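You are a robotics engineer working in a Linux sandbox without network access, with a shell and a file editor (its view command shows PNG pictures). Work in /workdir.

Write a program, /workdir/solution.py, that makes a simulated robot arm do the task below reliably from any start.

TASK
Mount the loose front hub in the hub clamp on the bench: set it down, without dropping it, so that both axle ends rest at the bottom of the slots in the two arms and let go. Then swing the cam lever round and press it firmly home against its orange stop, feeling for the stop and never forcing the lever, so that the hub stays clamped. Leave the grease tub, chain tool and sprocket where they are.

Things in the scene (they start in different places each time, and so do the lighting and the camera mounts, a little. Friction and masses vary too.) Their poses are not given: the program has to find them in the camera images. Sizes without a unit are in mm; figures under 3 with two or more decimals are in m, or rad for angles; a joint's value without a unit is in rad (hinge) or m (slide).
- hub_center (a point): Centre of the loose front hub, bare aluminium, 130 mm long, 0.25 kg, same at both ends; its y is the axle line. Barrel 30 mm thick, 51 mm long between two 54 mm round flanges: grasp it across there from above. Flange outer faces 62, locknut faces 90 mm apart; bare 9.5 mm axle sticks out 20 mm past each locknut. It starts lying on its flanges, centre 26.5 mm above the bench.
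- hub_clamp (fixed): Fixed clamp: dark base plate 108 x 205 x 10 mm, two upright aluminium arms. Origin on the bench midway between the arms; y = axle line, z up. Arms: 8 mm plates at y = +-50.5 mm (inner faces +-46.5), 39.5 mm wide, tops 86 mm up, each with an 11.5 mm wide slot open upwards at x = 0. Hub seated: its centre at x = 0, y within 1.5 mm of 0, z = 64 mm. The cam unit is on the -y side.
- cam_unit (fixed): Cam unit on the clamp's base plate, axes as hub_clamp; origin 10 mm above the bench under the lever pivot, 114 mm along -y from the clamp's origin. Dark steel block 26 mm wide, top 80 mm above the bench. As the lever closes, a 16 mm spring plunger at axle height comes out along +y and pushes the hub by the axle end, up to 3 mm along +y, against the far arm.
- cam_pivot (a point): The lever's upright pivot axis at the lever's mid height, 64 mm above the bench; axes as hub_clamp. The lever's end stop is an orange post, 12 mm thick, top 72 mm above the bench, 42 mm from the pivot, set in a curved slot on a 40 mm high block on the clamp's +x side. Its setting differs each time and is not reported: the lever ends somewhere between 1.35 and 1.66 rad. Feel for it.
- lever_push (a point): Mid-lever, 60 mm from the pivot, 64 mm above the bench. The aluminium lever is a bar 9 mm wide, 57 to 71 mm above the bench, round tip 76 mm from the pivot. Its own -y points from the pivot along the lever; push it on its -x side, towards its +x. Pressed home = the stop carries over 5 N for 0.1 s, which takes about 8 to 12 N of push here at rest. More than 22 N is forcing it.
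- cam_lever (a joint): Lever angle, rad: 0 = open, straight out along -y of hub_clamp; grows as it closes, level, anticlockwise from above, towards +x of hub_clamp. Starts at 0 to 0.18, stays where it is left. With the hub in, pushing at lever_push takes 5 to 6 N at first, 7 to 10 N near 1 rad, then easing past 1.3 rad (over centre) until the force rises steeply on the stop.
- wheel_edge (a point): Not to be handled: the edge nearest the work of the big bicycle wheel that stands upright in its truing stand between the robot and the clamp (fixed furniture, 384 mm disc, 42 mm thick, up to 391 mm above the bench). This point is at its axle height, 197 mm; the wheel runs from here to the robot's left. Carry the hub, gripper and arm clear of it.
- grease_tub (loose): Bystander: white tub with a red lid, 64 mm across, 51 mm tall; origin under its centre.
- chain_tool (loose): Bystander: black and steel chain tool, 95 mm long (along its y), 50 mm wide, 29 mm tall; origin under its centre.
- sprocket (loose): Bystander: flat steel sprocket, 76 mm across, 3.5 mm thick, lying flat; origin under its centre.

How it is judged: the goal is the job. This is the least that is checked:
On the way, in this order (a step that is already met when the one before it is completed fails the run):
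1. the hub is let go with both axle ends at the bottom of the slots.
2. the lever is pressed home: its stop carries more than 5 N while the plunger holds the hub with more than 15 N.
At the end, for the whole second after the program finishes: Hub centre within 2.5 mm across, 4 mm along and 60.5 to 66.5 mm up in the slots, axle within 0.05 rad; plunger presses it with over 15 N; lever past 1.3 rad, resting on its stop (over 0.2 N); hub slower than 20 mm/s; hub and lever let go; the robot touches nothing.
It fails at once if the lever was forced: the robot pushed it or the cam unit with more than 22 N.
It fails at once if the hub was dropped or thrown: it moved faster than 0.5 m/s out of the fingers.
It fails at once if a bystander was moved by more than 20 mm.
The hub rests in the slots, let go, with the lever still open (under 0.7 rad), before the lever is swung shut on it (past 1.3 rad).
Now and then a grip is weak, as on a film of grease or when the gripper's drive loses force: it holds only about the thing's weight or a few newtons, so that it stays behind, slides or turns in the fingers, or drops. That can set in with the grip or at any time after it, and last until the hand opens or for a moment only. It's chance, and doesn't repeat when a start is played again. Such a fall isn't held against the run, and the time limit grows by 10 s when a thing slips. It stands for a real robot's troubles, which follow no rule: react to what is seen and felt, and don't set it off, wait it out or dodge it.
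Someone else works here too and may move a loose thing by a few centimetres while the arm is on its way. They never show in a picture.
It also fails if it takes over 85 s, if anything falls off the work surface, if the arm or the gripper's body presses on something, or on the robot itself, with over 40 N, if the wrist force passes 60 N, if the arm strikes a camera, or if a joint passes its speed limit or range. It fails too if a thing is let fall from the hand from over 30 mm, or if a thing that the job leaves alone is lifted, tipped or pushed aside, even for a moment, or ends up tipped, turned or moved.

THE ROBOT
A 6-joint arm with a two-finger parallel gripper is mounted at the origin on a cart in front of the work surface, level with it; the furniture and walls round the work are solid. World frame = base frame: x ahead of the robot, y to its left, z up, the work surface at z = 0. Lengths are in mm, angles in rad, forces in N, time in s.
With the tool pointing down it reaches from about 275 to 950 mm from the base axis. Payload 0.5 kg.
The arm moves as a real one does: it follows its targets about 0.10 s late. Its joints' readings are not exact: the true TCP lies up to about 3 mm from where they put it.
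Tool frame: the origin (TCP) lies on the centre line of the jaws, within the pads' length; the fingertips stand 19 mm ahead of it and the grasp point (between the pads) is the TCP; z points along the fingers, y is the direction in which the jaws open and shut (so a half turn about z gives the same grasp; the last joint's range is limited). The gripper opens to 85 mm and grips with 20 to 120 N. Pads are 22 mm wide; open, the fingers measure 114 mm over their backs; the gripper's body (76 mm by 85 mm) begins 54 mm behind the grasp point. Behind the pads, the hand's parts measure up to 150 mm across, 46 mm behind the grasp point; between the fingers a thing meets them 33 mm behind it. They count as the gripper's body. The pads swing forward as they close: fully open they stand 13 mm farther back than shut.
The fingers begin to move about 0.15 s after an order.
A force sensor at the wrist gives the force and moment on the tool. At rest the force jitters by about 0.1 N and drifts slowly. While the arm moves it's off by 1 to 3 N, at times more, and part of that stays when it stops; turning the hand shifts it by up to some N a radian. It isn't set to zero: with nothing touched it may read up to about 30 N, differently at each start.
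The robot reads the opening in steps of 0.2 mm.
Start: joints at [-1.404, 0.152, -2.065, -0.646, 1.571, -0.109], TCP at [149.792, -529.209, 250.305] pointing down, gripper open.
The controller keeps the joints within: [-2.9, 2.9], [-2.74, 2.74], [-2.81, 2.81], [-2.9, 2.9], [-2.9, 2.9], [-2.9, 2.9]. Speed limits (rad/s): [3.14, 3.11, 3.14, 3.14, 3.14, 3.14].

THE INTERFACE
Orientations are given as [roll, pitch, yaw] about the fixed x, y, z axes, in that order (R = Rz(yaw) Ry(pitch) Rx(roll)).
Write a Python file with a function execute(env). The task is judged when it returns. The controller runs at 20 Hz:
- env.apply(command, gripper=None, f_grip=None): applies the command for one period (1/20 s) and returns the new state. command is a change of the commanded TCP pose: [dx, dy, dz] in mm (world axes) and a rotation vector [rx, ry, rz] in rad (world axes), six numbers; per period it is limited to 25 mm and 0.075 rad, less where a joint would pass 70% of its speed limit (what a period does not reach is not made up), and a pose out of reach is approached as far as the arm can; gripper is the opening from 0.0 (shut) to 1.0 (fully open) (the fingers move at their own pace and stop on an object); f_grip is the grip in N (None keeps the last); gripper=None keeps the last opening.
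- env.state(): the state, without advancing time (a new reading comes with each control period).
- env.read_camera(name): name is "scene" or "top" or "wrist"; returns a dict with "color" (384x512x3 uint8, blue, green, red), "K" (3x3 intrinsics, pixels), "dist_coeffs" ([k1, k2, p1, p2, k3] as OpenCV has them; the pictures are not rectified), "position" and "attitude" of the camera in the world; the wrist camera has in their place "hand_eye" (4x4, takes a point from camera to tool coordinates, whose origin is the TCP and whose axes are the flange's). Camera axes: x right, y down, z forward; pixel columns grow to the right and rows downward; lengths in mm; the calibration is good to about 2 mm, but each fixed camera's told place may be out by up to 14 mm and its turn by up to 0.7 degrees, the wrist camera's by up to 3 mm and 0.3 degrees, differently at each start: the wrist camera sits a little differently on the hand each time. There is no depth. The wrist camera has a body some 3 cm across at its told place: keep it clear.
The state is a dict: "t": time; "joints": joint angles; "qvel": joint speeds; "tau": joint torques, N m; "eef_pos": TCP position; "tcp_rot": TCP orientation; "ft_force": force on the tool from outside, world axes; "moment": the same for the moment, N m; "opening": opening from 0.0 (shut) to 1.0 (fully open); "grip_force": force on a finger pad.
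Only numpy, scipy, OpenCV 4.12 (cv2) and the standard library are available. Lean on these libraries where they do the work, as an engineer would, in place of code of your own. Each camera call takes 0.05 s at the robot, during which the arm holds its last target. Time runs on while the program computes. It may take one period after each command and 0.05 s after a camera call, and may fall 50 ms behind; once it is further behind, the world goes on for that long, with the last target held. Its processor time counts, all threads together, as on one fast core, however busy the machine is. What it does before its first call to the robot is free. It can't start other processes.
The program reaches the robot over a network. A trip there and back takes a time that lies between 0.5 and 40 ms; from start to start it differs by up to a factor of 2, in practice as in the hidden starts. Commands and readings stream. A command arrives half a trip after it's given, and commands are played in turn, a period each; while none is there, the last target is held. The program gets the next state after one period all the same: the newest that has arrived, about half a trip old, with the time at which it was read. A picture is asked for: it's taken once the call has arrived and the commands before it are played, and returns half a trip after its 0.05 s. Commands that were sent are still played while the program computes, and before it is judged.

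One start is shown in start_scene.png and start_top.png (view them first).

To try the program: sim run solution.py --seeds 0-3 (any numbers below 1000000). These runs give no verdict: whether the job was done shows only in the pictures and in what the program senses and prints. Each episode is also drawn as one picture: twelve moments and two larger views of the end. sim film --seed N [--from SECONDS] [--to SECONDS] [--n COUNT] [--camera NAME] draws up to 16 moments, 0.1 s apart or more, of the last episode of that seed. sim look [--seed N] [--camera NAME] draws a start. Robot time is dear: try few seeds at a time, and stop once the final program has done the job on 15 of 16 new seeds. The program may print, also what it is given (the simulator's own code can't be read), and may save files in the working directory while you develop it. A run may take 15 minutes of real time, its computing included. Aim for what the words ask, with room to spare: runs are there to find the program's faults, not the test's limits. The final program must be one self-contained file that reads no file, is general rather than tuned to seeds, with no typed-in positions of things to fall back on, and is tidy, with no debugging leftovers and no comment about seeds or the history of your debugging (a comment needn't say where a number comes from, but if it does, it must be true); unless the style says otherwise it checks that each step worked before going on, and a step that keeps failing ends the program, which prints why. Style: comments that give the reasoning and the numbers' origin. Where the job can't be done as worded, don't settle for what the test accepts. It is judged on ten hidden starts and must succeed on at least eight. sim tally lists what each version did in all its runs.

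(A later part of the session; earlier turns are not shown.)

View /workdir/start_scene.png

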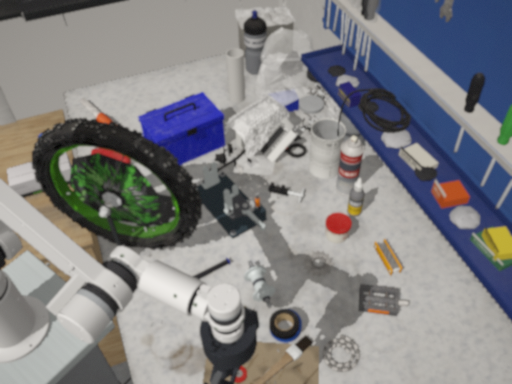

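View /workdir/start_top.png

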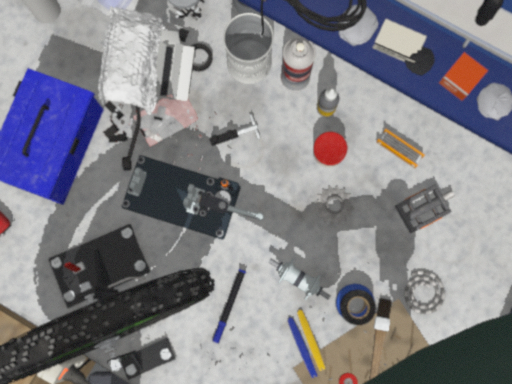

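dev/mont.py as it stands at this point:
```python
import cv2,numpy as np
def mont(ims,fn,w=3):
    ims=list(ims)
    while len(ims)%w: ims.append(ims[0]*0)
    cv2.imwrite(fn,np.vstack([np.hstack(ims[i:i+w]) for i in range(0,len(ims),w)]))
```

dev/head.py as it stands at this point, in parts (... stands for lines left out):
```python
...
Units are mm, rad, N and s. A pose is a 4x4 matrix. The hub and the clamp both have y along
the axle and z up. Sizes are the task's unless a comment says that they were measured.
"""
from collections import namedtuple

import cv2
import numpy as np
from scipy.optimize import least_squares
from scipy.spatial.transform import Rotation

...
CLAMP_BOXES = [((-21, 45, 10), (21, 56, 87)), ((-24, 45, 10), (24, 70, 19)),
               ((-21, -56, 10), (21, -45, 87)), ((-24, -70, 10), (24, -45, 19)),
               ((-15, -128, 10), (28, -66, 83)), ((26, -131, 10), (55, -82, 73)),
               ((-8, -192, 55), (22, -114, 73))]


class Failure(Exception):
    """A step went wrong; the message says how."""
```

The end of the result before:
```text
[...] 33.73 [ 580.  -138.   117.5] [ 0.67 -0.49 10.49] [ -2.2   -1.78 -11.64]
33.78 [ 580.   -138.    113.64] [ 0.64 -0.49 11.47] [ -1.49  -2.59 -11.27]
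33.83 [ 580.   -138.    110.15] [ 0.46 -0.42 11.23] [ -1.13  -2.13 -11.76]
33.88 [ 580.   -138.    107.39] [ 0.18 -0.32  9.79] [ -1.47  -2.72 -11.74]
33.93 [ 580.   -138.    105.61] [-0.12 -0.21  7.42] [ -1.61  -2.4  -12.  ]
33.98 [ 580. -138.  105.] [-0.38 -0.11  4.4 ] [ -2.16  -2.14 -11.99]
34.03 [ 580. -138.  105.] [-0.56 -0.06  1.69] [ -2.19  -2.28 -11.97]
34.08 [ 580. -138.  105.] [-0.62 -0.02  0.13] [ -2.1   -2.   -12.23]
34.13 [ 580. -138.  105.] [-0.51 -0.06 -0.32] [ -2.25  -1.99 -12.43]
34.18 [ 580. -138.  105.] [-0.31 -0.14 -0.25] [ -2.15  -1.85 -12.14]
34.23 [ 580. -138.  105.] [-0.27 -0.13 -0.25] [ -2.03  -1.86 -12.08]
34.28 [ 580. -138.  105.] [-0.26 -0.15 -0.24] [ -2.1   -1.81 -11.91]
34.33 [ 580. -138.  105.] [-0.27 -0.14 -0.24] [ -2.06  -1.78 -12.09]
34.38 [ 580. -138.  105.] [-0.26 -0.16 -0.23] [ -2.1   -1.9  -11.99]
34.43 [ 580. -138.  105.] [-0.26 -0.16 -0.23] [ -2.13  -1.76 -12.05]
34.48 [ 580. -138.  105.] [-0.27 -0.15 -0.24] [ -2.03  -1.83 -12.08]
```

```bash
cd /workdir; cat > dev/tail.py <<'E'


def shifts(xs=(0,), ys=(0,), zs=(0,), pitches=(0,), yaws=(0,)):
    return [pose((x, y, z), (pitch, 0, yaw)) for x, y, z, pitch, yaw in product(xs, ys, zs, pitches, yaws)]


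def span(half, step):
    return np.arange(-half, half + step / 2, step)


def find_hub(view, heights, centre, half, count):
    """Fit the hub at its likely places in a picture; the fits, best supported first."""
    spread = (4, 4, 1.5, 0.01, 1e-4, 0.1)
    reaches = (2, 1.5) if view.hand is None else (4, 2.5, 1.5)
    fits = [fit(HUB, [view], place, spread, reaches)
            for z in heights for _, place in spot_hub(view, z, centre, half, count)]
    return sorted(fits, key=lambda found: -found.support)


# ----------------------------------------------------------------------------------- arm

PERIOD = 0.05
FULL_GAP = 85.0
UP = np.array([0, 0, 1.0])
# The arm's lengths, fitted to its joint and TCP readings.
SHOULDER_Z, UPPER_ARM, FOREARM, WRIST_LINK, WRIST_OFFSET, HAND_LENGTH = 259.6, 436.7, 409.7, 153.6, 60.0, 194.4
SENSOR_IN_HAND = np.array([0, 0, -175.0])   # where moments refer to; found from the hub's weight


def wheel_clearance(hand, wheel):
    """Least distance from the arm to the wheel, with the hand at a given pose.

    The links are chains of spheres, sized from camera pictures and on the large side.
    """
    wrist = transform(hand, (0, 0, -HAND_LENGTH))
    turn = heading(wrist) - np.arcsin(WRIST_OFFSET / np.hypot(*wrist[:2]))
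    out = np.array([np.cos(turn), np.sin(turn), 0])
    left = np.cross(UP, out)
    link = np.cross(hand[:3, 2], left)
    joint4 = wrist - WRIST_LINK * link / np.linalg.norm(link) - WRIST_OFFSET * left
    ahead, above = joint4 @ out, joint4[2] - SHOULDER_Z
    reach = np.hypot(ahead, above)
    slope = np.arctan2(above, ahead) + np.arccos(
        np.clip((UPPER_ARM ** 2 + reach ** 2 - FOREARM ** 2) / (2 * UPPER_ARM * reach), -1, 1))
    elbow = SHOULDER_Z * UP + UPPER_ARM * (np.cos(slope) * out + np.sin(slope) * UP)
    spheres = [(np.linspace(elbow, joint4, 20) + 22 * left, 30),
               (np.linspace(joint4 - 30 * left, joint4 + 60 * left, 5), 33),
               (np.linspace(joint4 + WRIST_OFFSET * left, wrist, 6), 30),
               (np.linspace(wrist, transform(hand, (0, 0, -60)), 6), 45),
               # The finger linkages, the wrist camera and the ends of a held hub.
               (transform(hand, [(0, 45, -46), (0, -45, -46), (67, 19, -123), (45, 0, 0), (-45, 0, 0)]), 32)]
    centres = transform(inverse(wheel), np.vstack([points for points, _ in spheres]))
    radii = np.concatenate([np.full(len(points), radius) for points, radius in spheres])
    past_rim = np.hypot(centres[:, 1] - WHEEL_RADIUS, centres[:, 2]) - WHEEL_RADIUS
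    past_side = np.abs(centres[:, 0]) - WHEEL_HALF_WIDTH
    return np.min(np.hypot(np.maximum(past_rim, 0), np.maximum(past_side, 0)) - radii)


def to_polar(hand):
    """Radius, azimuth, height, the hand's twist from the radial and its lean (two numbers).

    Paths that are straight in these swing round the base, outside the wheel, and never take
    the last joint through the back of its range.
    """
    azimuth = heading(hand[:3, 3])
    local = pose(rotvec=-azimuth * UP) @ hand
    back = -local[:3, 2]
    lean = np.cross(UP, back) / np.sinc(np.arccos(np.clip(back[2], -1, 1)) / np.pi)
    twist = heading((pose(rotvec=-lean) @ local)[:, 0])
    return np.array([local[0, 3], azimuth, local[2, 3], twist, *lean[:2]])


def from_polar(polar):
    radius, azimuth, height, twist, *lean = polar
    return (pose(rotvec=azimuth * UP) @ pose((radius, 0, height), (*lean, 0))
            @ pose(rotvec=twist * UP) @ pose(rotvec=(np.pi, 0, 0)))


def raised(hand, height):
    return pose((0, 0, height)) @ hand


def turn_between(a, b):
    return Rotation.from_matrix(b[:3, :3] @ a[:3, :3].T).as_rotvec()


class Arm:
    """Absolute poses, zeroed forces and wrist pictures on top of the robot's interface."""

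    def __init__(self, env):
        self.env = env
        self.state = env.state()
        self.goal = self.hand
        self.hand_eye = None
        self.zero = None
        self.empty_readings = []
        self.turning_bias = np.zeros(3)

    @property
    def hand(self):
        return pose_from_angles(self.state["eef_pos"], self.state["tcp_rot"])

    @property
    def gap(self):
        return FULL_GAP * self.state["opening"]

    def step(self, goal=None, trim=np.zeros(6), **gripper):
        goal = self.goal if goal is None else goal
        change = np.r_[goal[:3, 3] - self.goal[:3, 3], turn_between(self.goal, goal)]
        self.state = self.env.apply(change + trim, **gripper)
        self.goal = goal

    def wait(self, periods):
        for _ in range(periods):
            self.step()

    def set_gap(self, gap, grip=None):
        self.step(gripper=gap / FULL_GAP, f_grip=grip)

    def await_fingers(self):
        self.wait(5)   # they start 0.15 s after the order
        for _ in range(30):
            before = self.gap
            self.wait(2)
            if abs(self.gap - before) < 0.3:
                return

    def move(self, *goals, speed=330.0, stop=None):
        """Go smoothly through the goals, speed being the peak. False if stop() cut it short."""
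        corners = np.array([to_polar(hand) for hand in (self.goal, *goals)])
        # Seconds for each leg at the peak speed; 1.3 rad/s is within the controller's 1.5.
        legs = [max(np.linalg.norm((d[0], d[1] * a[0], d[2])) / speed,
                    (max(abs(d[3]), abs(d[3] + d[1])) + 0.5 * np.hypot(*d[4:])) / 1.3, np.hypot(*d[4:]) / 0.9, 1e-3)
                for a, d in zip(corners, np.diff(corners, axis=0))]
        times = np.r_[0, np.cumsum(legs)]
        path = make_interp_spline(times, corners, k=1)(np.arange(PERIOD, times[-1] + PERIOD, PERIOD).clip(0, times[-1]))
        # A 0.4 s running mean gives the ramps and rounds the corners.
        ramp_periods = 8
        padded = np.vstack([[corners[0]] * (ramp_periods - 1), path, [corners[-1]] * (ramp_periods - 1)])
        for polar in sliding_window_view(padded, ramp_periods, axis=0).mean(axis=2):
            self.step(from_polar(polar))
            if stop is not None and stop():
                return False
        return True

    def settle(self, trims=1):
        """Come to rest in free air, taking out the millimetre or so that friction leaves."""
        self.wait(6)
        for _ in range(trims):
            error = np.r_[self.goal[:3, 3] - self.hand[:3, 3], turn_between(self.hand, self.goal)]
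            self.step(trim=error)
            self.wait(5)

    def look(self):
        shot = self.env.read_camera("wrist")
        self.state = self.env.state()
        return View(shot, self.hand, self.hand_eye, self.gap)

    def tare(self, empty=True):
        """Zero the force sensor at rest.

        Part of its offset turns with the hand. Readings with an empty hand at different
        attitudes give that part by least squares, so the zero holds as the hand turns.
        """
        readings = []
        for _ in range(3):
            self.step()
            readings.append(np.r_[self.state["ft_force"], self.state["moment"]])
        self.zero = np.mean(readings, axis=0), self.hand[:3, :3]
        if empty:
            self.empty_readings.append(self.zero)
            forces, attitudes = (np.array(part) - np.mean(part, axis=0) for part in zip(*self.empty_readings))
            self.turning_bias = np.linalg.lstsq(np.vstack([*attitudes, 0.03 * np.eye(3)]),
                                                np.r_[forces[:, :3].ravel(), np.zeros(3)], rcond=None)[0]

    @property
    def force(self):
        """Force on the hand since the last tare, world axes."""
        reading, attitude = self.zero
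        return self.state["ft_force"] - reading[:3] - (self.hand[:3, :3] - attitude) @ self.turning_bias

    @property
    def moment(self):
        """Moment about the TCP in N mm; good while the hand keeps the attitude of the tare."""
        return (1000 * (self.state["moment"] - self.zero[0][3:])
                + np.cross(self.hand[:3, :3] @ SENSOR_IN_HAND, self.force))


# ----------------------------------------------------------------------------------- job

# With the hand upright over the clamp the forearm would lie on the wheel. Leaning the hand
# about the axle line, away from the wheel, takes the forearm some 45 mm clear of it.
SEAT_LEAN = 0.6
CARRY_Z = 125.0      # the flanges pass 12 mm over the tops of the arms
HOVER_Z = 100.0      # the locknuts are 5 mm over the tops of the arms
GRASP_GAP = 52.0     # 11 mm to spare on each side of the barrel
GRIP = 80.0
TRUSTED = 0.65       # edge support: the real parts show over 0.8, clutter 0.5 or less
BUMP = 12.0          # N; well over the sensor's errors in motion, far below the 60 N limit

LEVER_RADIUS = 62.0  # middle of the fingers' side, which then covers lever_push
LEVER_LEAN = 0.6
LEVER_STANDOFF = 15.5            # half the pad's width and half the lever's
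LEVER_RANGE = (1.35, 1.66)
PRESS, LEVER_LIMIT = 14.5, 18.0  # N: over the 12 that pressing home can take, under the 22 that forces it


class Job:
    def __init__(self, env):
        self.arm = Arm(env)
        self.home = self.arm.hand
        self.clamp = self.wheel = None
        self.top_error = np.eye(4)   # takes the top camera's estimates to the arm's world

    def say(self, text):
        print(f"{self.arm.state['t']:5.1f} s  {text}")

    def run(self):
        top = View(self.arm.env.read_camera("top"))
        self.clamp = spot_clamp(top)
        self.wheel = spot_wheel(top, self.clamp)
        self.measure_clamp()
        self.mount_hub(top)
        self.close_lever()

    # Moving about

    def bumped(self):
        return np.linalg.norm(self.arm.force) > BUMP

    def travel(self, goal, height, stop=None):
        """Go to a pose, crossing over at no less than the given height and clear of the wheel."""
        ends = [self.arm.goal, goal]
        wanted = min(25, *(wheel_clearance(hand, self.wheel) - 5 for hand in ends))
        for level in height + np.arange(0, 250, 35):
            lifted = [raised(hand, max(level - hand[2, 3], 0)) for hand in ends]
            crossing = np.linspace(*map(to_polar, lifted), 12)
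            if min(wheel_clearance(from_polar(polar), self.wheel) for polar in crossing) >= wanted:
                break
        else:
            raise Failure("there is no way past the wheel")
        return self.arm.move(*lifted, goal, stop=stop)

    def over_clamp(self, xyz, yaw=0.0):
        """A pose at a place in the clamp's frame, its z leaning away from the wheel."""
        return self.clamp @ pose(xyz, (0, SEAT_LEAN, 0)) @ pose(rotvec=yaw * UP)

    # Measuring the clamp

    def measure_clamp(self):
        """Fit the clamp in two wrist pictures, a quarter turn of the hand apart.

        The turn tells the camera's mounting error from the clamp's place. The second picture
        is taken at the attitude used for seating, so what errors remain cancel there.
        """
        arm = self.arm
        rough = self.clamp
        arm.tare()
        views = []
        for xyz, yaw in (((5, -35, 160), -np.pi / 2), ((15, -15, 135), 0.0)):
            self.travel(self.over_clamp(xyz, yaw) @ HAND_OVER_PART, xyz[2])
            arm.settle(trims=0)
            arm.tare()
            view = arm.look()
            if not views:   # the top camera's errors add up to some 30 mm on the bench
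                self.clamp = best_start(CLAMP, view, self.clamp, shifts(span(36, 3), span(36, 3), yaws=span(0.03, 0.03)))
            views.append(view)
            found = fit(CLAMP, views, self.clamp, (8, 8, 2, 0.002, 0.002, 0.05), calibrate=True)
            if found.support < TRUSTED:
                raise Failure(f"the wrist camera can't make out the clamp (support {found.support:.2f})")
            self.clamp = pose((*found.pose[:2, 3], 0), heading(found.pose[:, 0]) * UP)
        self.clamp = found.pose
        arm.hand_eye = inverse(view.hand) @ view.camera @ found.camera_shift
        self.top_error = pose((*(self.clamp - rough)[:2, 3], 0))
        self.wheel = self.top_error @ self.wheel
        self.say(f"clamp measured (support {found.support:.2f})")

    # Mounting the hub

    def mount_hub(self, top):
        arm = self.arm
        places = self.places_from_top(top)
        hub = self.approach_hub(places)
        self.pick(hub)
        hold = self.carry()
        self.seat(hold)
        self.release()

    def places_from_top(self, top):
        fits = find_hub(top, [HUB_LYING_Z], self.clamp[:2, 3], 460, 10)
        return [self.top_error @ found.pose for found in fits[:2]]

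    def plan_grasp(self, hub):
        """The most upright grasp of the barrel that keeps clear of wheel, clamp and bench."""
        jaw = GRASP_GAP / 2
        fingers = np.array(list(product((-11, 11), (-jaw - 9, -jaw, jaw, jaw + 9), (18, 0, -20))), float)
        to_clamp = inverse(self.clamp)
        options = []
        for end, roll, pitch, depth in product((0, np.pi), span(0.6, 0.15), span(0.2, 0.2), (1, 5, 9)):
            grasp = (hub @ pose(rotvec=end * UP) @ pose(rotvec=(0, roll, 0)) @ pose(rotvec=(pitch, 0, 0))
                     @ pose((0, 0, depth)) @ HAND_OVER_PART)
            tips = transform(to_clamp @ grasp, fingers)
            twist = to_polar(grasp)[3]
            if tips[:, 2].min() < 4 or not -1.2 < twist < 2.3 or in_boxes(tips, FINGER_OBSTACLES).any():
                continue
            options.append((abs(roll) + 2 * abs(pitch) + 0.02 * depth + 0.05 * abs(twist - 1.3), grasp))
        best = -np.inf, None
        for _, grasp in sorted(options, key=lambda option: option[0]):
            clearance = wheel_clearance(grasp, self.wheel)
            if clearance > 25:
                return grasp
            best = max(best, (clearance, grasp), key=lambda option: option[0])
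        if best[0] < 0:
            raise Failure("the hub lies where the hand can't get at it")
        return best[1]

    def approach_hub(self, places):
        """Bring the open hand just over the hub and return the hub's pose."""
        arm = self.arm
        arm.set_gap(GRASP_GAP + 20)
        for place in places:
            self.travel(raised(self.plan_grasp(place), 100), CARRY_Z)
            arm.settle(trims=0)
            view = arm.look()
            found = find_hub(view, [HUB_LYING_Z], view.aim(HUB_LYING_Z), 200, 3)[0]
            if found.support > TRUSTED:
                return found.pose
        raise Failure("the hub isn't to be seen")

    def pick(self, hub):
        arm = self.arm
        grasp = self.plan_grasp(hub)
        arm.set_gap(GRASP_GAP)
        arm.move(raised(grasp, 48))
        arm.settle(trims=0)
        arm.tare()
        view = arm.look()
        found = fit(HUB, [view], hub, (4, 4, 1, 0.005, 1e-4, 0.05))
        self.say(f"hub {found.support:.2f} {(inverse(hub) @ found.pose)[:3, 3]}")
        hub = found.pose
        grasp = self.plan_grasp(hub)
        if not arm.move(grasp, speed=70, stop=self.bumped):
            raise Failure("bump")
        arm.settle(trims=0)
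        arm.set_gap(0, GRIP)
        arm.await_fingers()
        self.hold = inverse(arm.hand) @ hub
        self.hold = self.measure_hold()
        arm.move(raised(grasp, 20), speed=100)
        arm.settle(trims=0)
        self.hold = self.measure_hold()

    def measure_hold(self):
        """The hub's pose in the hand: its y towards the camera, its z towards the wrist."""
        view = self.arm.look()
        axle = self.hold[:3, 1] * np.sign(self.hold[0, 1])
        guess = (view.hand @ HAND_OVER_PART
                 @ pose((0, self.hold[0, 3], -self.hold[2, 3]), (np.arcsin(-axle[2]), 0, 0)))
        guess = best_start(HUB, view, guess, shifts(ys=span(9, 1.5), zs=span(8, 4)))
        found = fit(HUB, [view], guess, (1, 4, 3, 0.03, 1e-4, 0.005), (4, 2.5, 1.5))
        hold = inverse(view.hand) @ found.pose
        self.say(f"hold {found.support:.2f} {hold[:3, 3].round(2)} {hold[:3, 1].round(3)} gap {self.arm.gap:.1f}")
        return hold

    def carry(self):
        arm = self.arm
        goal = self.over_clamp((0, 0, HOVER_Z)) @ inverse(self.hold)
        if not self.travel(goal, CARRY_Z + 3, stop=self.bumped):
            raise Failure("bump")
        arm.settle(trims=0)
        return self.measure_hold()

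    def seat(self, hold):
        arm = self.arm
        place = np.array([0, 0, HOVER_Z])
        arm.step(self.over_clamp(place) @ inverse(hold))
        arm.settle()
        arm.tare(empty=False)
        pressed = 0
        while pressed < 5 and place[2] > SEAT_Z - 4:
            force = arm.force @ self.clamp[:3, :3]
            speed = 20 if place[2] > SEAT_Z + 3 else 5
            place[2] -= PERIOD * speed * np.clip(1 - force[2] / 6, -0.3, 1)
            place[:2] += PERIOD * np.clip(0.4 * (force[:2] - np.clip(force[:2], -2, 2)), -4, 4)
            arm.step(self.over_clamp(place) @ inverse(hold))
            pressed = pressed + 1 if force[2] > 4 else 0
        self.hold = hold
        self.say(f"seat {place} {(inverse(self.clamp) @ arm.hand @ hold)[:3, 3]} {arm.force} {arm.moment @ self.clamp[:3, :3]}")

    def release(self):
        arm = self.arm
        arm.set_gap(GRASP_GAP)
        arm.await_fingers()
        arm.move(arm.goal @ pose((0, 0, -45)), speed=150)
        arm.settle(trims=0)
        self.say(f"seated {self.seated_hub(arm.look())}")

    def seated_hub(self, view):
        found = fit(HUB, [view], self.clamp @ pose((0, 0, SEAT_Z)), (3, 3, 3, 0.05, 1e-4, 0.05))
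        local = inverse(self.clamp) @ found.pose
        return found.support, local[:3, 3].round(2), local[:3, 1].round(3)

    # Closing the lever

    def lever_hand(self, angle):
        """The hand with the side of its shut fingers on a lever that stands at this angle.

        It leans outwards along the lever, which keeps the arm off the wheel and leaves the
        pushing face upright.
        """
        return (self.clamp @ pose((0, PIVOT_Y, SEAT_Z), angle * UP) @ pose((-LEVER_STANDOFF, -LEVER_RADIUS, 0))
                @ pose(rotvec=(LEVER_LEAN, 0, 0)) @ pose((0, 0, 3), (np.pi, 0, 0)))

    def close_lever(self):
        arm = self.arm
        angle = -0.15
        arm.set_gap(0, 60)
        start = self.lever_hand(angle)
        self.travel(raised(start, 45), CARRY_Z)
        arm.settle(trims=0)
        arm.tare()
        if not arm.move(start, speed=60, stop=self.bumped):
            raise Failure("bump")
        arm.settle()
        pressed = 0
        while pressed < 8 and angle < 1.8:
            push = -arm.force @ self.lever_hand(angle)[:3, 0]
            speed = 8 if angle < 0.22 else 25 if angle < 1.15 else 4
            angle += PERIOD * speed * np.clip((PRESS - push) / 6, -0.5, 1) / LEVER_RADIUS
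            arm.step(self.lever_hand(angle))
            pressed = pressed + 1 if push > PRESS - 1.5 else 0
        self.say(f"lever {angle:.3f} {push}")
        arm.move(self.lever_hand(angle - 0.15), speed=30)
        arm.settle(trims=0)
        self.say(f"after {arm.force}")
        arm.move(raised(arm.goal, 80))
        arm.settle(trims=0)
        arm.look()


def execute(env):
    job = Job(env)
    try:
        job.run()
    except Failure as failure:
        job.say(f"stopped: {failure}")
E
python3 - <<'E'
s=open('/workdir/dev/head.py').read()
s=s.replace("from collections import namedtuple\n","from collections import namedtuple\nfrom itertools import product\n").replace("from scipy.optimize","from numpy.lib.stride_tricks import sliding_window_view\nfrom scipy.interpolate import make_interp_spline\nfrom scipy.optimize")
s=s.replace('''               ((-8, -192, 55), (22, -114, 73))]
''','''               ((-8, -192, 55), (22, -114, 73))]
FINGER_OBSTACLES = CLAMP_BOXES + [((-56, -133, -5), (56, 75, PLATE_TOP + 4))]
''')
open('/workdir/dev/head.py','w').write(s)
E
cat > dev/rec.py <<'E'


_execute = execute
def execute(env):
    import pickle, time
    log=[];shots=[]
    key='%d'%(abs(env.state()['ft_force'][0])*1e4%1e5)
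    class Rec:
        def state(s): return env.state()
        def apply(s,c,gripper=None,f_grip=None):
            r=env.apply(c,gripper,f_grip);log.append((job.arm.goal,r,job.arm.force if job.arm.zero else np.zeros(3),job.arm.moment if job.arm.zero else np.zeros(3)));return r
        def read_camera(s,n):
            r=env.read_camera(n);shots.append((n,r,env.state()));return r
    job=Job(Rec());print('rec',key)
    try: job.run()
    except Failure as f: job.say(f'stopped: {f}')
    finally: pickle.dump(dict(log=log,shots=shots,clamp=job.clamp,wheel=job.wheel,he=job.arm.hand_eye),open(f'data/r{key}.pkl','wb'))
E
cat dev/head.py dev/tail.py > solution.py; cat solution.py dev/rec.py > dev/run.py; sim run dev/run.py --seeds 0
```

```text
seed 0: ran (39.93 s, 1.73 s of it while the program computed)
  peaks (forces smoothed over 0.04 s; joint_speed as a share of its limit): {'wrist_N': 18.0, 'joint_speed': 0.39}
  printed:
    rec 32260
      5.7 s  clamp measured (support 0.96)
      9.5 s  hub 0.99 [-0.32599287 -0.19113782  0.19727277]
     11.5 s  hold 1.00 [0.31 0.35 1.87] [ 1.    -0.     0.001] gap 27.7
     12.4 s  hold 0.97 [0.29 0.36 1.9 ] [1.    0.    0.003] gap 27.7
     14.4 s  hold 0.86 [0.23 0.37 1.86] [1.    0.002 0.009] gap 27.7
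     18.1 s  seat [-2.02409110e-03  0.00000000e+00  6.17937096e+01] [ 0.14850052 -0.43999812 62.11783583] [-2.01213693  0.804264    9.08514279] [-69.56572676  -6.72568177  -5.52839853]
     19.7 s  seated (np.float64(0.8854166666666666), array([ 0.17, -0.39, 62.22]), array([-0.002,  1.   ,  0.001]))
     36.6 s  lever 1.581 13.64341788998242
     37.6 s  after [ 0.18406013 -0.29006764 -0.36593463]
seed 0 drawn, picture: /workdir/pics/film_4_0.png
1 run
```

View /workdir/pics/film_4_0.png

```bash
cd /workdir; cat > dev/an.py <<'E'
import sys,pickle; sys.path.insert(0,'.');sys.path.insert(0,'dev')
from solution import *
from mont import mont
np.set_printoptions(precision=2,suppress=True,linewidth=190)
def load(k):
    d=pickle.load(open(f'data/r{k}.pkl','rb'));return d
def table(d,t0,t1,n=1,lever=False):
    Ci=inverse(d['clamp'])
    for g,s,f,m in [x for x in d['log'] if t0<=x[1]['t']<=t1][::n]:
        h=Ci@pose_from_angles(s['eef_pos'],s['tcp_rot']);g=Ci@g
        if lever:
            an=lambda T:np.arctan2(T[0,3],-(T[1,3]+114))+np.arctan2(15.5,62+1.7)
            a=an(g);R=(d['clamp']@pose(rotvec=a*UP))[:3,:3]
            print(f"{s['t']:.2f} {a:.3f} {an(h):.3f} z{h[2,3]:.1f}",f@R,m@R,round(s['grip_force'],1))
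        else: print(f"{s['t']:.2f}",g[:3,3],h[:3,3],f@d['clamp'][:3,:3],m@d['clamp'][:3,:3],round(s['opening']*85,1),round(s['grip_force'],1))
if __name__=='__main__':
    d=load(sys.argv[1]);table(d,float(sys.argv[2]),float(sys.argv[3]),int(sys.argv[4]),len(sys.argv)>5)
    mont([x[1]['color'] for x in d['shots']],'m.png',4)
E
python3 dev/an.py 32260 15.2 19 2; python3 dev/an.py 32260 22.5 35 4 l;python3 dev/an.py 32260 35 37.5 1 l
```

View /workdir/m.png

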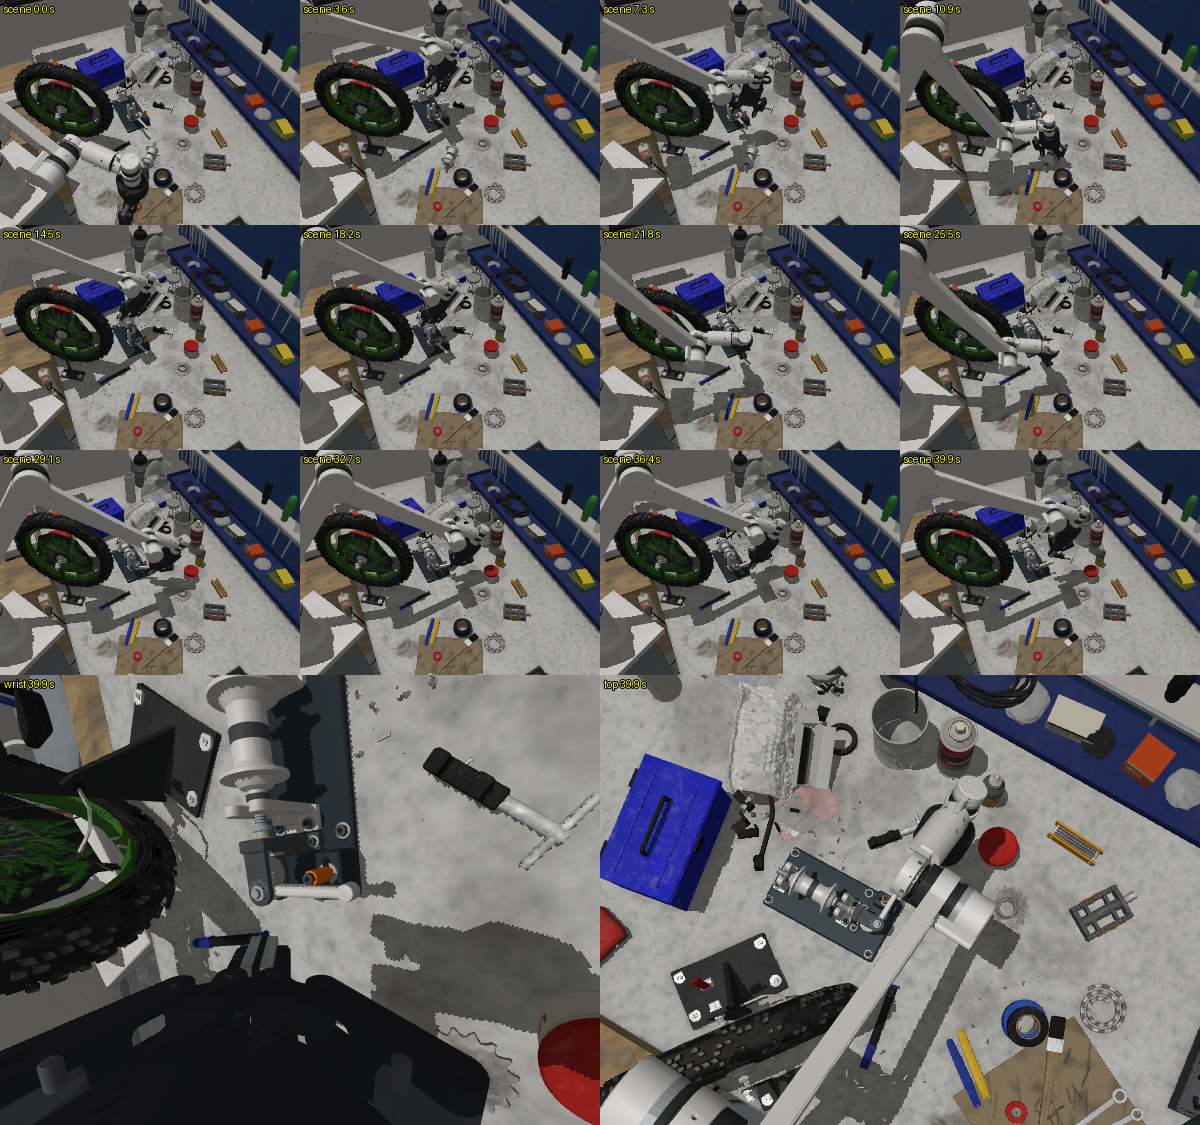

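```text
15.22 [  0.74  -0.25 101.75] [  1.37  -0.15 101.93] [0.02 0.01 0.02] [-3.55  3.01  4.19] 27.7 78.9
15.32 [ 0.74 -0.25 99.76] [  1.61  -0.11 101.76] [ 0.   -0.03 -0.13] [-2.58 18.95 -4.56] 27.7 78.9
15.43 [ 0.74 -0.25 97.76] [  2.06  -0.11 100.34] [ 0.34 -0.16  0.19] [ 14.98  35.5  -18.46] 27.7 78.9
15.53 [ 0.74 -0.25 95.84] [ 1.6  -0.22 97.85] [ 0.16 -0.03  0.11] [ 7.4   9.18 -9.52] 27.7 78.9
15.62 [ 0.74 -0.25 93.86] [ 0.97 -0.33 95.41] [ 0.2  -0.45  0.16] [ 61.04   7.77 -48.02] 27.7 78.9
15.72 [ 0.74 -0.25 91.9 ] [ 0.78 -0.37 93.34] [ 0.69  0.35 -0.15] [-53.06 111.52  22.12] 27.7 78.9
15.82 [ 0.74 -0.25 89.94] [ 0.71 -0.39 91.38] [ 0.17  0.42 -0.05] [-56.66  25.53  32.33] 27.7 78.9
15.93 [ 0.74 -0.25 87.94] [ 0.66 -0.41 89.39] [0.14 0.17 0.03] [-17.14  20.42   7.81] 27.7 78.9
16.02 [ 0.74 -0.25 85.94] [ 0.61 -0.44 87.38] [-0.08  0.42 -0.11] [-48.47  -3.1   36.83] 27.7 78.9
16.12 [ 0.74 -0.25 83.97] [ 0.59 -0.42 85.36] [0.3  0.14 0.26] [-12.9   18.22   7.9 ] 27.7 78.9
16.23 [ 0.74 -0.25 82.01] [ 0.55 -0.43 83.37] [-0.01  0.03  0.12] [-6.52 -9.13 -3.53] 27.7 78.9
16.32 [ 0.74 -0.25 80.03] [ 0.57 -0.42 81.43] [ 0.28 -0.1   0.08] [ 22.03  32.44 -14.04] 27.7 78.9
16.43 [ 0.74 -0.25 78.08] [ 0.57 -0.45 79.44] [-0.09 -0.52  0.06] [ 77.05  -9.03 -56.04] 27.7 78.9
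16.52 [ 0.74 -0.25 76.1 ] [ 0.55 -0.45 77.47] [0.04 0.13 0.04] [-6.42  5.72  1.5 ] 27.7 78.9
16.62 [ 0.74 -0.25 74.14] [ 0.56 -0.44 75.5 ] [-0.01  0.01 -0.03] [ 1.85  0.6  -9.34] 27.7 78.9
16.73 [ 0.74 -0.25 72.14] [ 0.56 -0.44 73.53] [-0.26  0.31  0.28] [-43.26 -66.33  17.81] 27.7 78.9
16.82 [ 0.74 -0.25 70.19] [ 0.55 -0.44 71.56] [-0.24  0.06  0.13] [-10.87 -56.66  -1.03] 27.7 78.9
16.93 [ 0.74 -0.25 68.26] [ 0.55 -0.43 69.6 ] [0.33 0.12 0.26] [-11.47  25.91  12.3 ] 27.7 78.9
17.02 [ 0.74 -0.25 67.77] [ 0.43 -0.45 67.89] [ 0.02 -0.18 -0.03] [ 24.88  -4.61 -22.53] 27.7 78.9
17.12 [ 0.74 -0.25 67.29] [ 0.43 -0.47 67.23] [0.23 0.06 0.2 ] [-2.5  13.43 -0.11] 27.7 78.9
17.23 [ 0.74 -0.25 66.81] [ 0.59 -0.43 66.97] [0.05 0.13 0.3 ] [-19.68 -15.42   8.27] 27.7 78.9
17.32 [ 0.74 -0.25 66.33] [ 0.7  -0.44 66.6 ] [0.19 0.08 0.13] [-14.02  14.13   4.95] 27.7 78.9
17.43 [ 0.74 -0.25 65.84] [ 0.76 -0.41 66.13] [ 0.18 -0.08 -0.09] [ 21.9   37.33 -10.3 ] 27.7 78.9
17.52 [ 0.74 -0.25 65.34] [ 0.59 -0.43 65.51] [ 0.28  0.18 -0.07] [-24.61  39.68  24.42] 27.7 78.9
17.62 [ 0.74 -0.25 64.84] [ 0.4  -0.47 64.89] [-0.19 -0.06 -0.37] [ 7.55 13.86 -5.26] 27.7 78.9
17.73 [ 0.74 -0.25 64.34] [ 0.47 -0.5  64.4 ] [-0.2  -0.1  -0.28] [ 7.63 -8.67 -8.56] 27.7 78.9
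17.82 [ 0.74 -0.25 63.84] [ 0.61 -0.71 63.98] [-0.13  0.02 -0.19] [  1.36 -10.14   3.59] 27.7 79.1
17.93 [ 0.74 -0.25 63.43] [ 0.73 -0.71 63.92] [-1.28  0.25  4.62] [-51.9    5.52  -4.92] 27.7 79.3
18.02 [ 0.74 -0.25 63.34] [ 0.84 -0.69 63.89] [-1.82 -0.11  7.1 ] [-68.12 -29.64   1.05] 27.7 79.6
18.12 [ 0.74 -0.25 63.46] [ 0.89 -0.69 63.86] [-2.1  -0.2   8.95] [-69.96  -3.75   2.17] 27.7 79.6
18.23 [ 0.74 -0.25 63.54] [ 0.9  -0.69 63.88] [-2.04 -0.22  8.99] [-59.27  25.48  -6.31] 27.7 79.6
18.32 [ 0.74 -0.25 63.54] [ 0.91 -0.69 63.81] [-2.17 -0.31  8.99] [-62.86  -1.31 -15.86] 28.4 52.5
18.43 [ 0.74 -0.25 63.54] [ 0.98 -0.69 63.39] [0.22 0.28 3.83] [-36.36 -31.23  21.38] 42.2 0.0
18.52 [ 0.74 -0.25 63.54] [ 0.9  -0.7  63.19] [0.24 0.07 3.28] [-7.54 18.95  1.39] 51.9 0.0
18.62 [ 0.74 -0.25 63.54] [ 0.91 -0.69 63.18] [0.08 0.06 3.37] [  0.5  -11.37  -0.6 ] 52.0 0.0
18.73 [ 1.27 -0.25 64.31] [ 0.9  -0.68 63.18] [0.12 0.1  3.3 ] [-1.6   0.74  3.82] 52.0 0.0
18.82 [ 3.92 -0.26 68.18] [ 0.44 -0.75 63.17] [0.02 0.02 3.22] [10.72 -5.65 -4.36] 52.0 0.0
18.93 [ 8.68 -0.31 75.15] [ 0.58 -1.1  65.05] [-0.69  0.53  2.5 ] [-66.1  -39.44  43.77] 52.0 0.0
22.52 -0.150 -0.144 z110.1 [-0.24  0.    0.02] [  2.98 -37.28 -17.24] 0.0
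22.72 -0.150 -0.147 z102.7 [ 0.11 -0.08  0.2 ] [-3.46  7.69 -2.61] 0.0
22.92 -0.150 -0.151 z90.5 [ 0.05  1.1  -0.25] [-120.94   10.71   12.63] 0.0
23.12 -0.150 -0.150 z78.6 [-0.51 -0.47  0.93] [-21.03 -81.07 -48.57] 0.0
23.32 -0.150 -0.153 z69.1 [-0.25 -0.34 -0.01] [ 48.21 -31.26 -15.84] 0.0
23.52 -0.150 -0.153 z66.0 [ 0.1  -0.25 -0.19] [56.46 15.19  4.99] 0.0
23.72 -0.150 -0.152 z66.1 [ 0.   -0.08 -0.13] [28.22 -6.48 -1.32] 0.0
23.92 -0.150 -0.152 z66.1 [-0.09 -0.01 -0.04] [  6.03 -15.43  -3.02] 0.0
24.12 -0.137 -0.157 z65.9 [-0.05 -0.05  0.01] [ 4.14 -8.73  1.91] 0.0
24.32 -0.111 -0.142 z65.1 [0.37 0.21 0.12] [-47.55  42.18  36.14] 0.0
24.52 -0.086 -0.106 z65.1 [-0.19 -0.51  0.09] [ 57.1  -48.27 -12.62] 0.0
24.72 -0.060 -0.075 z65.7 [-0.67  0.06 -0.02] [ -19.41 -130.4   -64.66] 0.0
24.92 -0.034 -0.044 z66.4 [-0.22 -0.03 -0.31] [ 13.9  -85.6  -21.84] 0.0
25.12 -0.008 -0.017 z66.6 [ 0.16  0.13 -0.34] [-12.97 -48.74  12.31] 0.0
25.32 0.018 0.011 z66.9 [ 0.2  -0.55 -0.2 ] [ 74.14 -48.27  15.61] 0.0
25.52 0.044 0.040 z67.5 [ 0.07  0.25 -0.25] [-44.66 -83.8   -6.03] 0.0
25.72 0.069 0.069 z68.1 [-0.43 -0.16  0.03] [  -9.1  -166.87  -54.89] 0.0
25.92 0.095 0.095 z68.1 [ 0.04 -0.09 -0.09] [ -19.3  -116.1    -0.75] 0.0
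26.12 0.121 0.114 z66.9 [-0.11 -0.33  0.33] [ -30.29 -153.4   -17.94] 0.0
26.32 0.147 0.139 z66.7 [-0.26 -0.07 -0.33] [ -25.22 -179.47  -37.52] 0.0
26.52 0.173 0.155 z66.5 [-4.24 -0.43  3.69] [ -73.89 -190.31  -38.8 ] 2.2
26.72 0.198 0.185 z66.4 [-4.54  0.17  3.26] [-144.6  -242.95  -65.9 ] 2.4
26.92 0.224 0.213 z66.5 [-5.56 -0.45  2.99] [ -56.92 -338.37 -129.5 ] 2.4
27.12 0.305 0.265 z66.5 [-4.62  0.11  3.41] [-129.83 -176.62  -12.07] 2.5
27.32 0.385 0.350 z66.5 [-4.44  0.29  2.88] [-117.89 -226.4   -13.1 ] 2.4
27.52 0.466 0.430 z66.5 [-5.11  1.18  3.71] [-314.44 -343.08  -84.99] 2.4
27.72 0.547 0.510 z66.5 [-5.48  1.08  2.89] [-208.52 -426.8  -111.15] 2.5
27.92 0.627 0.589 z66.5 [-5.32  0.58  3.34] [-174.03 -432.5   -99.68] 2.5
28.12 0.708 0.664 z66.4 [-5.98  1.22  4.05] [-338.54 -396.43  -71.24] 3.2
28.32 0.789 0.738 z66.3 [-7.96  1.87  3.43] [-343.77 -556.07 -160.11] 3.7
28.52 0.869 0.813 z66.3 [-8.46  1.54  3.49] [-316.87 -538.49 -143.74] 4.0
28.72 0.948 0.888 z66.2 [-8.04  1.75  4.01] [-412.38 -425.82  -69.48] 4.2
28.92 1.024 0.964 z66.2 [-9.24  2.44  3.42] [-496.71 -567.71 -152.6 ] 4.3
29.12 1.103 1.035 z66.3 [-8.21  1.57  3.57] [-487.29 -402.76  -52.72] 4.4
29.32 1.166 1.116 z66.3 [-8.69  2.14  2.82] [-569.52 -546.24 -132.27] 4.6
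29.52 1.179 1.147 z66.3 [-7.9   2.24  2.65] [-564.9  -467.29  -72.08] 4.1
29.72 1.191 1.150 z66.3 [-9.09  2.17  2.23] [-531.46 -496.86  -92.29] 4.7
29.92 1.203 1.165 z66.3 [-9.33  2.4   2.61] [-576.48 -492.38  -84.81] 4.2
30.12 1.215 1.175 z66.3 [-8.86  2.34  2.25] [-555.42 -495.21  -87.81] 4.6
30.32 1.227 1.188 z66.3 [-8.84  2.3   2.55] [-581.61 -451.75  -53.52] 3.5
30.52 1.239 1.200 z66.3 [-7.52  1.96  1.82] [-548.63 -437.24  -49.24] 4.4
30.72 1.251 1.212 z66.3 [-9.05  2.12  2.66] [-604.68 -497.82 -100.06] 3.5
30.92 1.264 1.225 z66.3 [-7.56  2.56  3.06] [-663.42 -528.87  -98.93] 4.3
31.12 1.276 1.235 z66.3 [-8.81  2.12  2.37] [-618.09 -511.51  -98.75] 4.5
31.32 1.289 1.251 z66.4 [-8.14  3.14  2.65] [-612.65 -505.24  -84.72] 4.1
31.52 1.301 1.261 z66.3 [-8.53  2.77  2.28] [-690.82 -493.08  -81.41] 4.3
31.72 1.314 1.277 z66.4 [-8.17  3.1   3.09] [-656.58 -531.79  -95.5 ] 4.0
31.92 1.327 1.287 z66.4 [-8.06  2.57  1.89] [-647.2  -450.76  -63.41] 4.2
32.12 1.340 1.303 z66.4 [-7.35  3.21  2.81] [-709.46 -509.9   -77.17] 3.9
32.32 1.353 1.313 z66.4 [-8.13  2.3   1.89] [-636.01 -491.19  -82.62] 4.1
32.52 1.365 1.329 z66.4 [-6.03  2.28  2.48] [-724.55 -481.82  -74.93] 3.9
32.72 1.378 1.340 z66.4 [-8.14  2.05  1.87] [-629.91 -514.64  -95.23] 3.4
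32.92 1.391 1.355 z66.4 [-6.03  1.87  1.63] [-638.12 -465.12  -57.28] 3.8
33.12 1.404 1.370 z66.5 [-7.74  2.4   2.13] [-703.22 -469.    -74.64] 2.9
33.32 1.417 1.381 z66.4 [-6.69  2.28  1.59] [-654.96 -420.25  -35.48] 3.8
33.52 1.430 1.396 z66.5 [-6.96  3.43  2.82] [-768.08 -509.32  -89.41] 3.4
33.72 1.443 1.408 z66.5 [-7.23  2.26  1.89] [-688.95 -464.22  -63.14] 2.8
33.92 1.456 1.421 z66.5 [-6.33  2.25  1.53] [-683.32 -446.24  -52.9 ] 3.6
34.12 1.469 1.436 z66.5 [-6.    2.74  2.09] [-699.12 -498.52  -77.59] 3.3
34.32 1.482 1.450 z66.5 [-7.15  2.33  1.74] [-699.42 -481.42  -86.16] 2.8
34.52 1.495 1.461 z66.5 [-6.59  2.59  1.32] [-684.51 -442.83  -52.33] 2.9
34.72 1.507 1.474 z66.5 [-6.12  2.76  2.14] [-767.69 -425.34  -34.22] 3.3
34.92 1.520 1.489 z66.5 [-5.9   2.97  1.79] [-783.23 -403.07  -28.32] 3.2
35.02 1.527 1.497 z66.6 [-5.34  2.13  1.36] [-678.66 -456.14  -52.08] 3.0
35.07 1.530 1.497 z66.5 [-6.02  2.69  1.26] [-677.64 -449.39  -49.6 ] 3.3
35.12 1.533 1.497 z66.5 [-6.73  2.86  1.7 ] [-714.88 -450.69  -60.03] 3.6
35.17 1.536 1.498 z66.6 [-7.18  2.75  1.92] [-693.46 -446.45  -56.62] 3.8
35.22 1.540 1.498 z66.5 [-7.55  3.12  1.9 ] [-737.43 -446.72  -56.78] 4.0
35.27 1.543 1.499 z66.5 [-8.07  3.33  2.08] [-758.78 -457.03  -68.47] 4.2
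35.32 1.546 1.499 z66.5 [-8.71  3.3   2.2 ] [-753.43 -487.43  -90.4 ] 4.4
35.37 1.549 1.499 z66.5 [-9.02  3.55  2.3 ] [-782.27 -472.23  -77.97] 4.6
35.42 1.552 1.499 z66.6 [-9.22  3.46  2.47] [-772.   -432.3   -59.98] 4.8
35.47 1.555 1.500 z66.5 [-9.98  3.64  2.11] [-747.08 -475.17  -93.71] 5.0
35.52 1.557 1.500 z66.6 [-10.68   3.85   2.33] [-783.31 -525.73 -123.73] 5.2
35.57 1.560 1.500 z66.5 [-10.73   3.72   2.33] [-761.19 -479.42  -90.15] 5.4
35.62 1.562 1.501 z66.5 [-11.17   3.6    2.35] [-728.46 -481.71  -95.3 ] 5.6
35.67 1.563 1.501 z66.6 [-11.37   4.     2.4 ] [-782.79 -478.48  -89.96] 5.7
35.72 1.565 1.501 z66.6 [-11.56   3.96   2.43] [-761.52 -479.    -89.19] 5.8
35.77 1.567 1.501 z66.5 [-11.73   4.18   2.32] [-774.55 -459.17  -78.67] 5.9
35.82 1.568 1.501 z66.6 [-12.04   4.05   2.31] [-749.63 -481.66  -93.77] 6.0
35.87 1.569 1.501 z66.5 [-12.21   4.26   2.29] [-766.99 -471.24  -84.55] 6.1
35.92 1.571 1.502 z66.6 [-12.36   4.35   2.45] [-789.9  -466.12  -92.94] 6.2
35.97 1.572 1.502 z66.6 [-12.69   4.44   2.63] [-817.92 -479.28 -100.28] 6.3
36.02 1.573 1.502 z66.6 [-12.84   4.31   2.61] [-797.46 -487.69  -99.02] 6.4
36.07 1.574 1.502 z66.6 [-13.1    4.35   2.62] [-792.84 -507.09 -116.3 ] 6.4
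36.12 1.574 1.502 z66.6 [-12.86   4.34   2.71] [-795.57 -445.87  -78.73] 6.4
36.17 1.575 1.504 z66.6 [-13.28   4.96   3.28] [-811.64 -510.28  -98.95] 6.4
36.22 1.576 1.503 z66.6 [-12.99   4.37   2.68] [-784.93 -479.25  -99.  ] 6.5
36.27 1.577 1.503 z66.6 [-13.24   4.45   2.76] [-802.19 -487.99 -101.21] 6.5
36.32 1.577 1.504 z66.6 [-13.25   4.57   2.78] [-811.22 -483.59  -99.6 ] 6.6
36.37 1.578 1.503 z66.6 [-13.28   4.45   2.72] [-783.21 -466.25  -89.41] 6.6
36.42 1.579 1.503 z66.6 [-13.45   4.57   2.7 ] [-788.5  -479.03  -90.34] 6.7
36.47 1.579 1.503 z66.6 [-13.4    4.83   2.65] [-811.58 -461.26  -90.76] 6.7
36.52 1.580 1.504 z66.6 [-13.55   4.65   2.73] [-789.23 -463.46  -86.33] 6.8
36.57 1.580 1.504 z66.6 [-13.62   4.5    2.64] [-756.76 -467.45  -88.04] 6.8
36.62 1.581 1.504 z66.6 [-13.64   4.8    2.81] [-807.11 -460.49  -75.89] 6.8
36.67 1.581 1.504 z66.6 [-13.7    4.89   2.82] [-819.18 -457.43  -82.8 ] 6.9
36.72 1.579 1.504 z66.6 [-13.88   4.79   2.67] [-785.95 -470.32  -92.49] 6.9
36.77 1.573 1.504 z66.6 [-13.97   4.77   2.79] [-802.52 -472.83  -89.95] 6.9
36.82 1.564 1.504 z66.6 [-14.05   4.6    2.76] [-791.15 -493.11  -95.31] 6.9
36.87 1.553 1.506 z66.6 [-14.06   4.4    2.84] [-761.56 -505.28  -98.95] 7.8
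36.92 1.538 1.508 z66.5 [-16.05   4.96   3.3 ] [-803.78 -537.83 -114.29] 8.5
36.97 1.521 1.508 z66.5 [-16.63   5.41   3.58] [-720.97 -438.23  -38.26] 7.7
37.02 1.503 1.508 z66.4 [-15.53   7.82   4.4 ] [-760.77 -487.29  -13.69] 6.4
37.07 1.484 1.507 z66.1 [-13.04   8.5    5.65] [-670.65 -488.82   19.78] 5.1
37.12 1.468 1.506 z65.9 [-10.95   8.05   8.44] [-754.68 -618.25  -45.66] 3.5
37.17 1.455 1.505 z65.6 [-7.69  4.39  5.86] [-722.17 -587.58  -64.88] 2.3
37.22 1.445 1.504 z65.3 [-5.09  3.05  3.48] [-700.76 -548.22  -55.46] 1.3
37.27 1.437 1.504 z65.0 [-3.15  0.83  2.38] [-643.15 -556.44  -79.03] 0.4
37.32 1.433 1.499 z64.7 [-1.   -0.28  1.21] [-668.71 -467.29  -51.89] 0.0
37.37 1.431 1.487 z64.6 [-0.21 -0.5  -0.23] [-620.51 -464.12  -57.21] 0.0
37.42 1.431 1.474 z64.8 [ 0.27 -0.14  0.34] [-726.24 -390.78  -10.88] 0.0
37.47 1.431 1.465 z65.2 [ 0.13 -0.31 -0.18] [-645.19 -409.93  -22.98] 0.0
```

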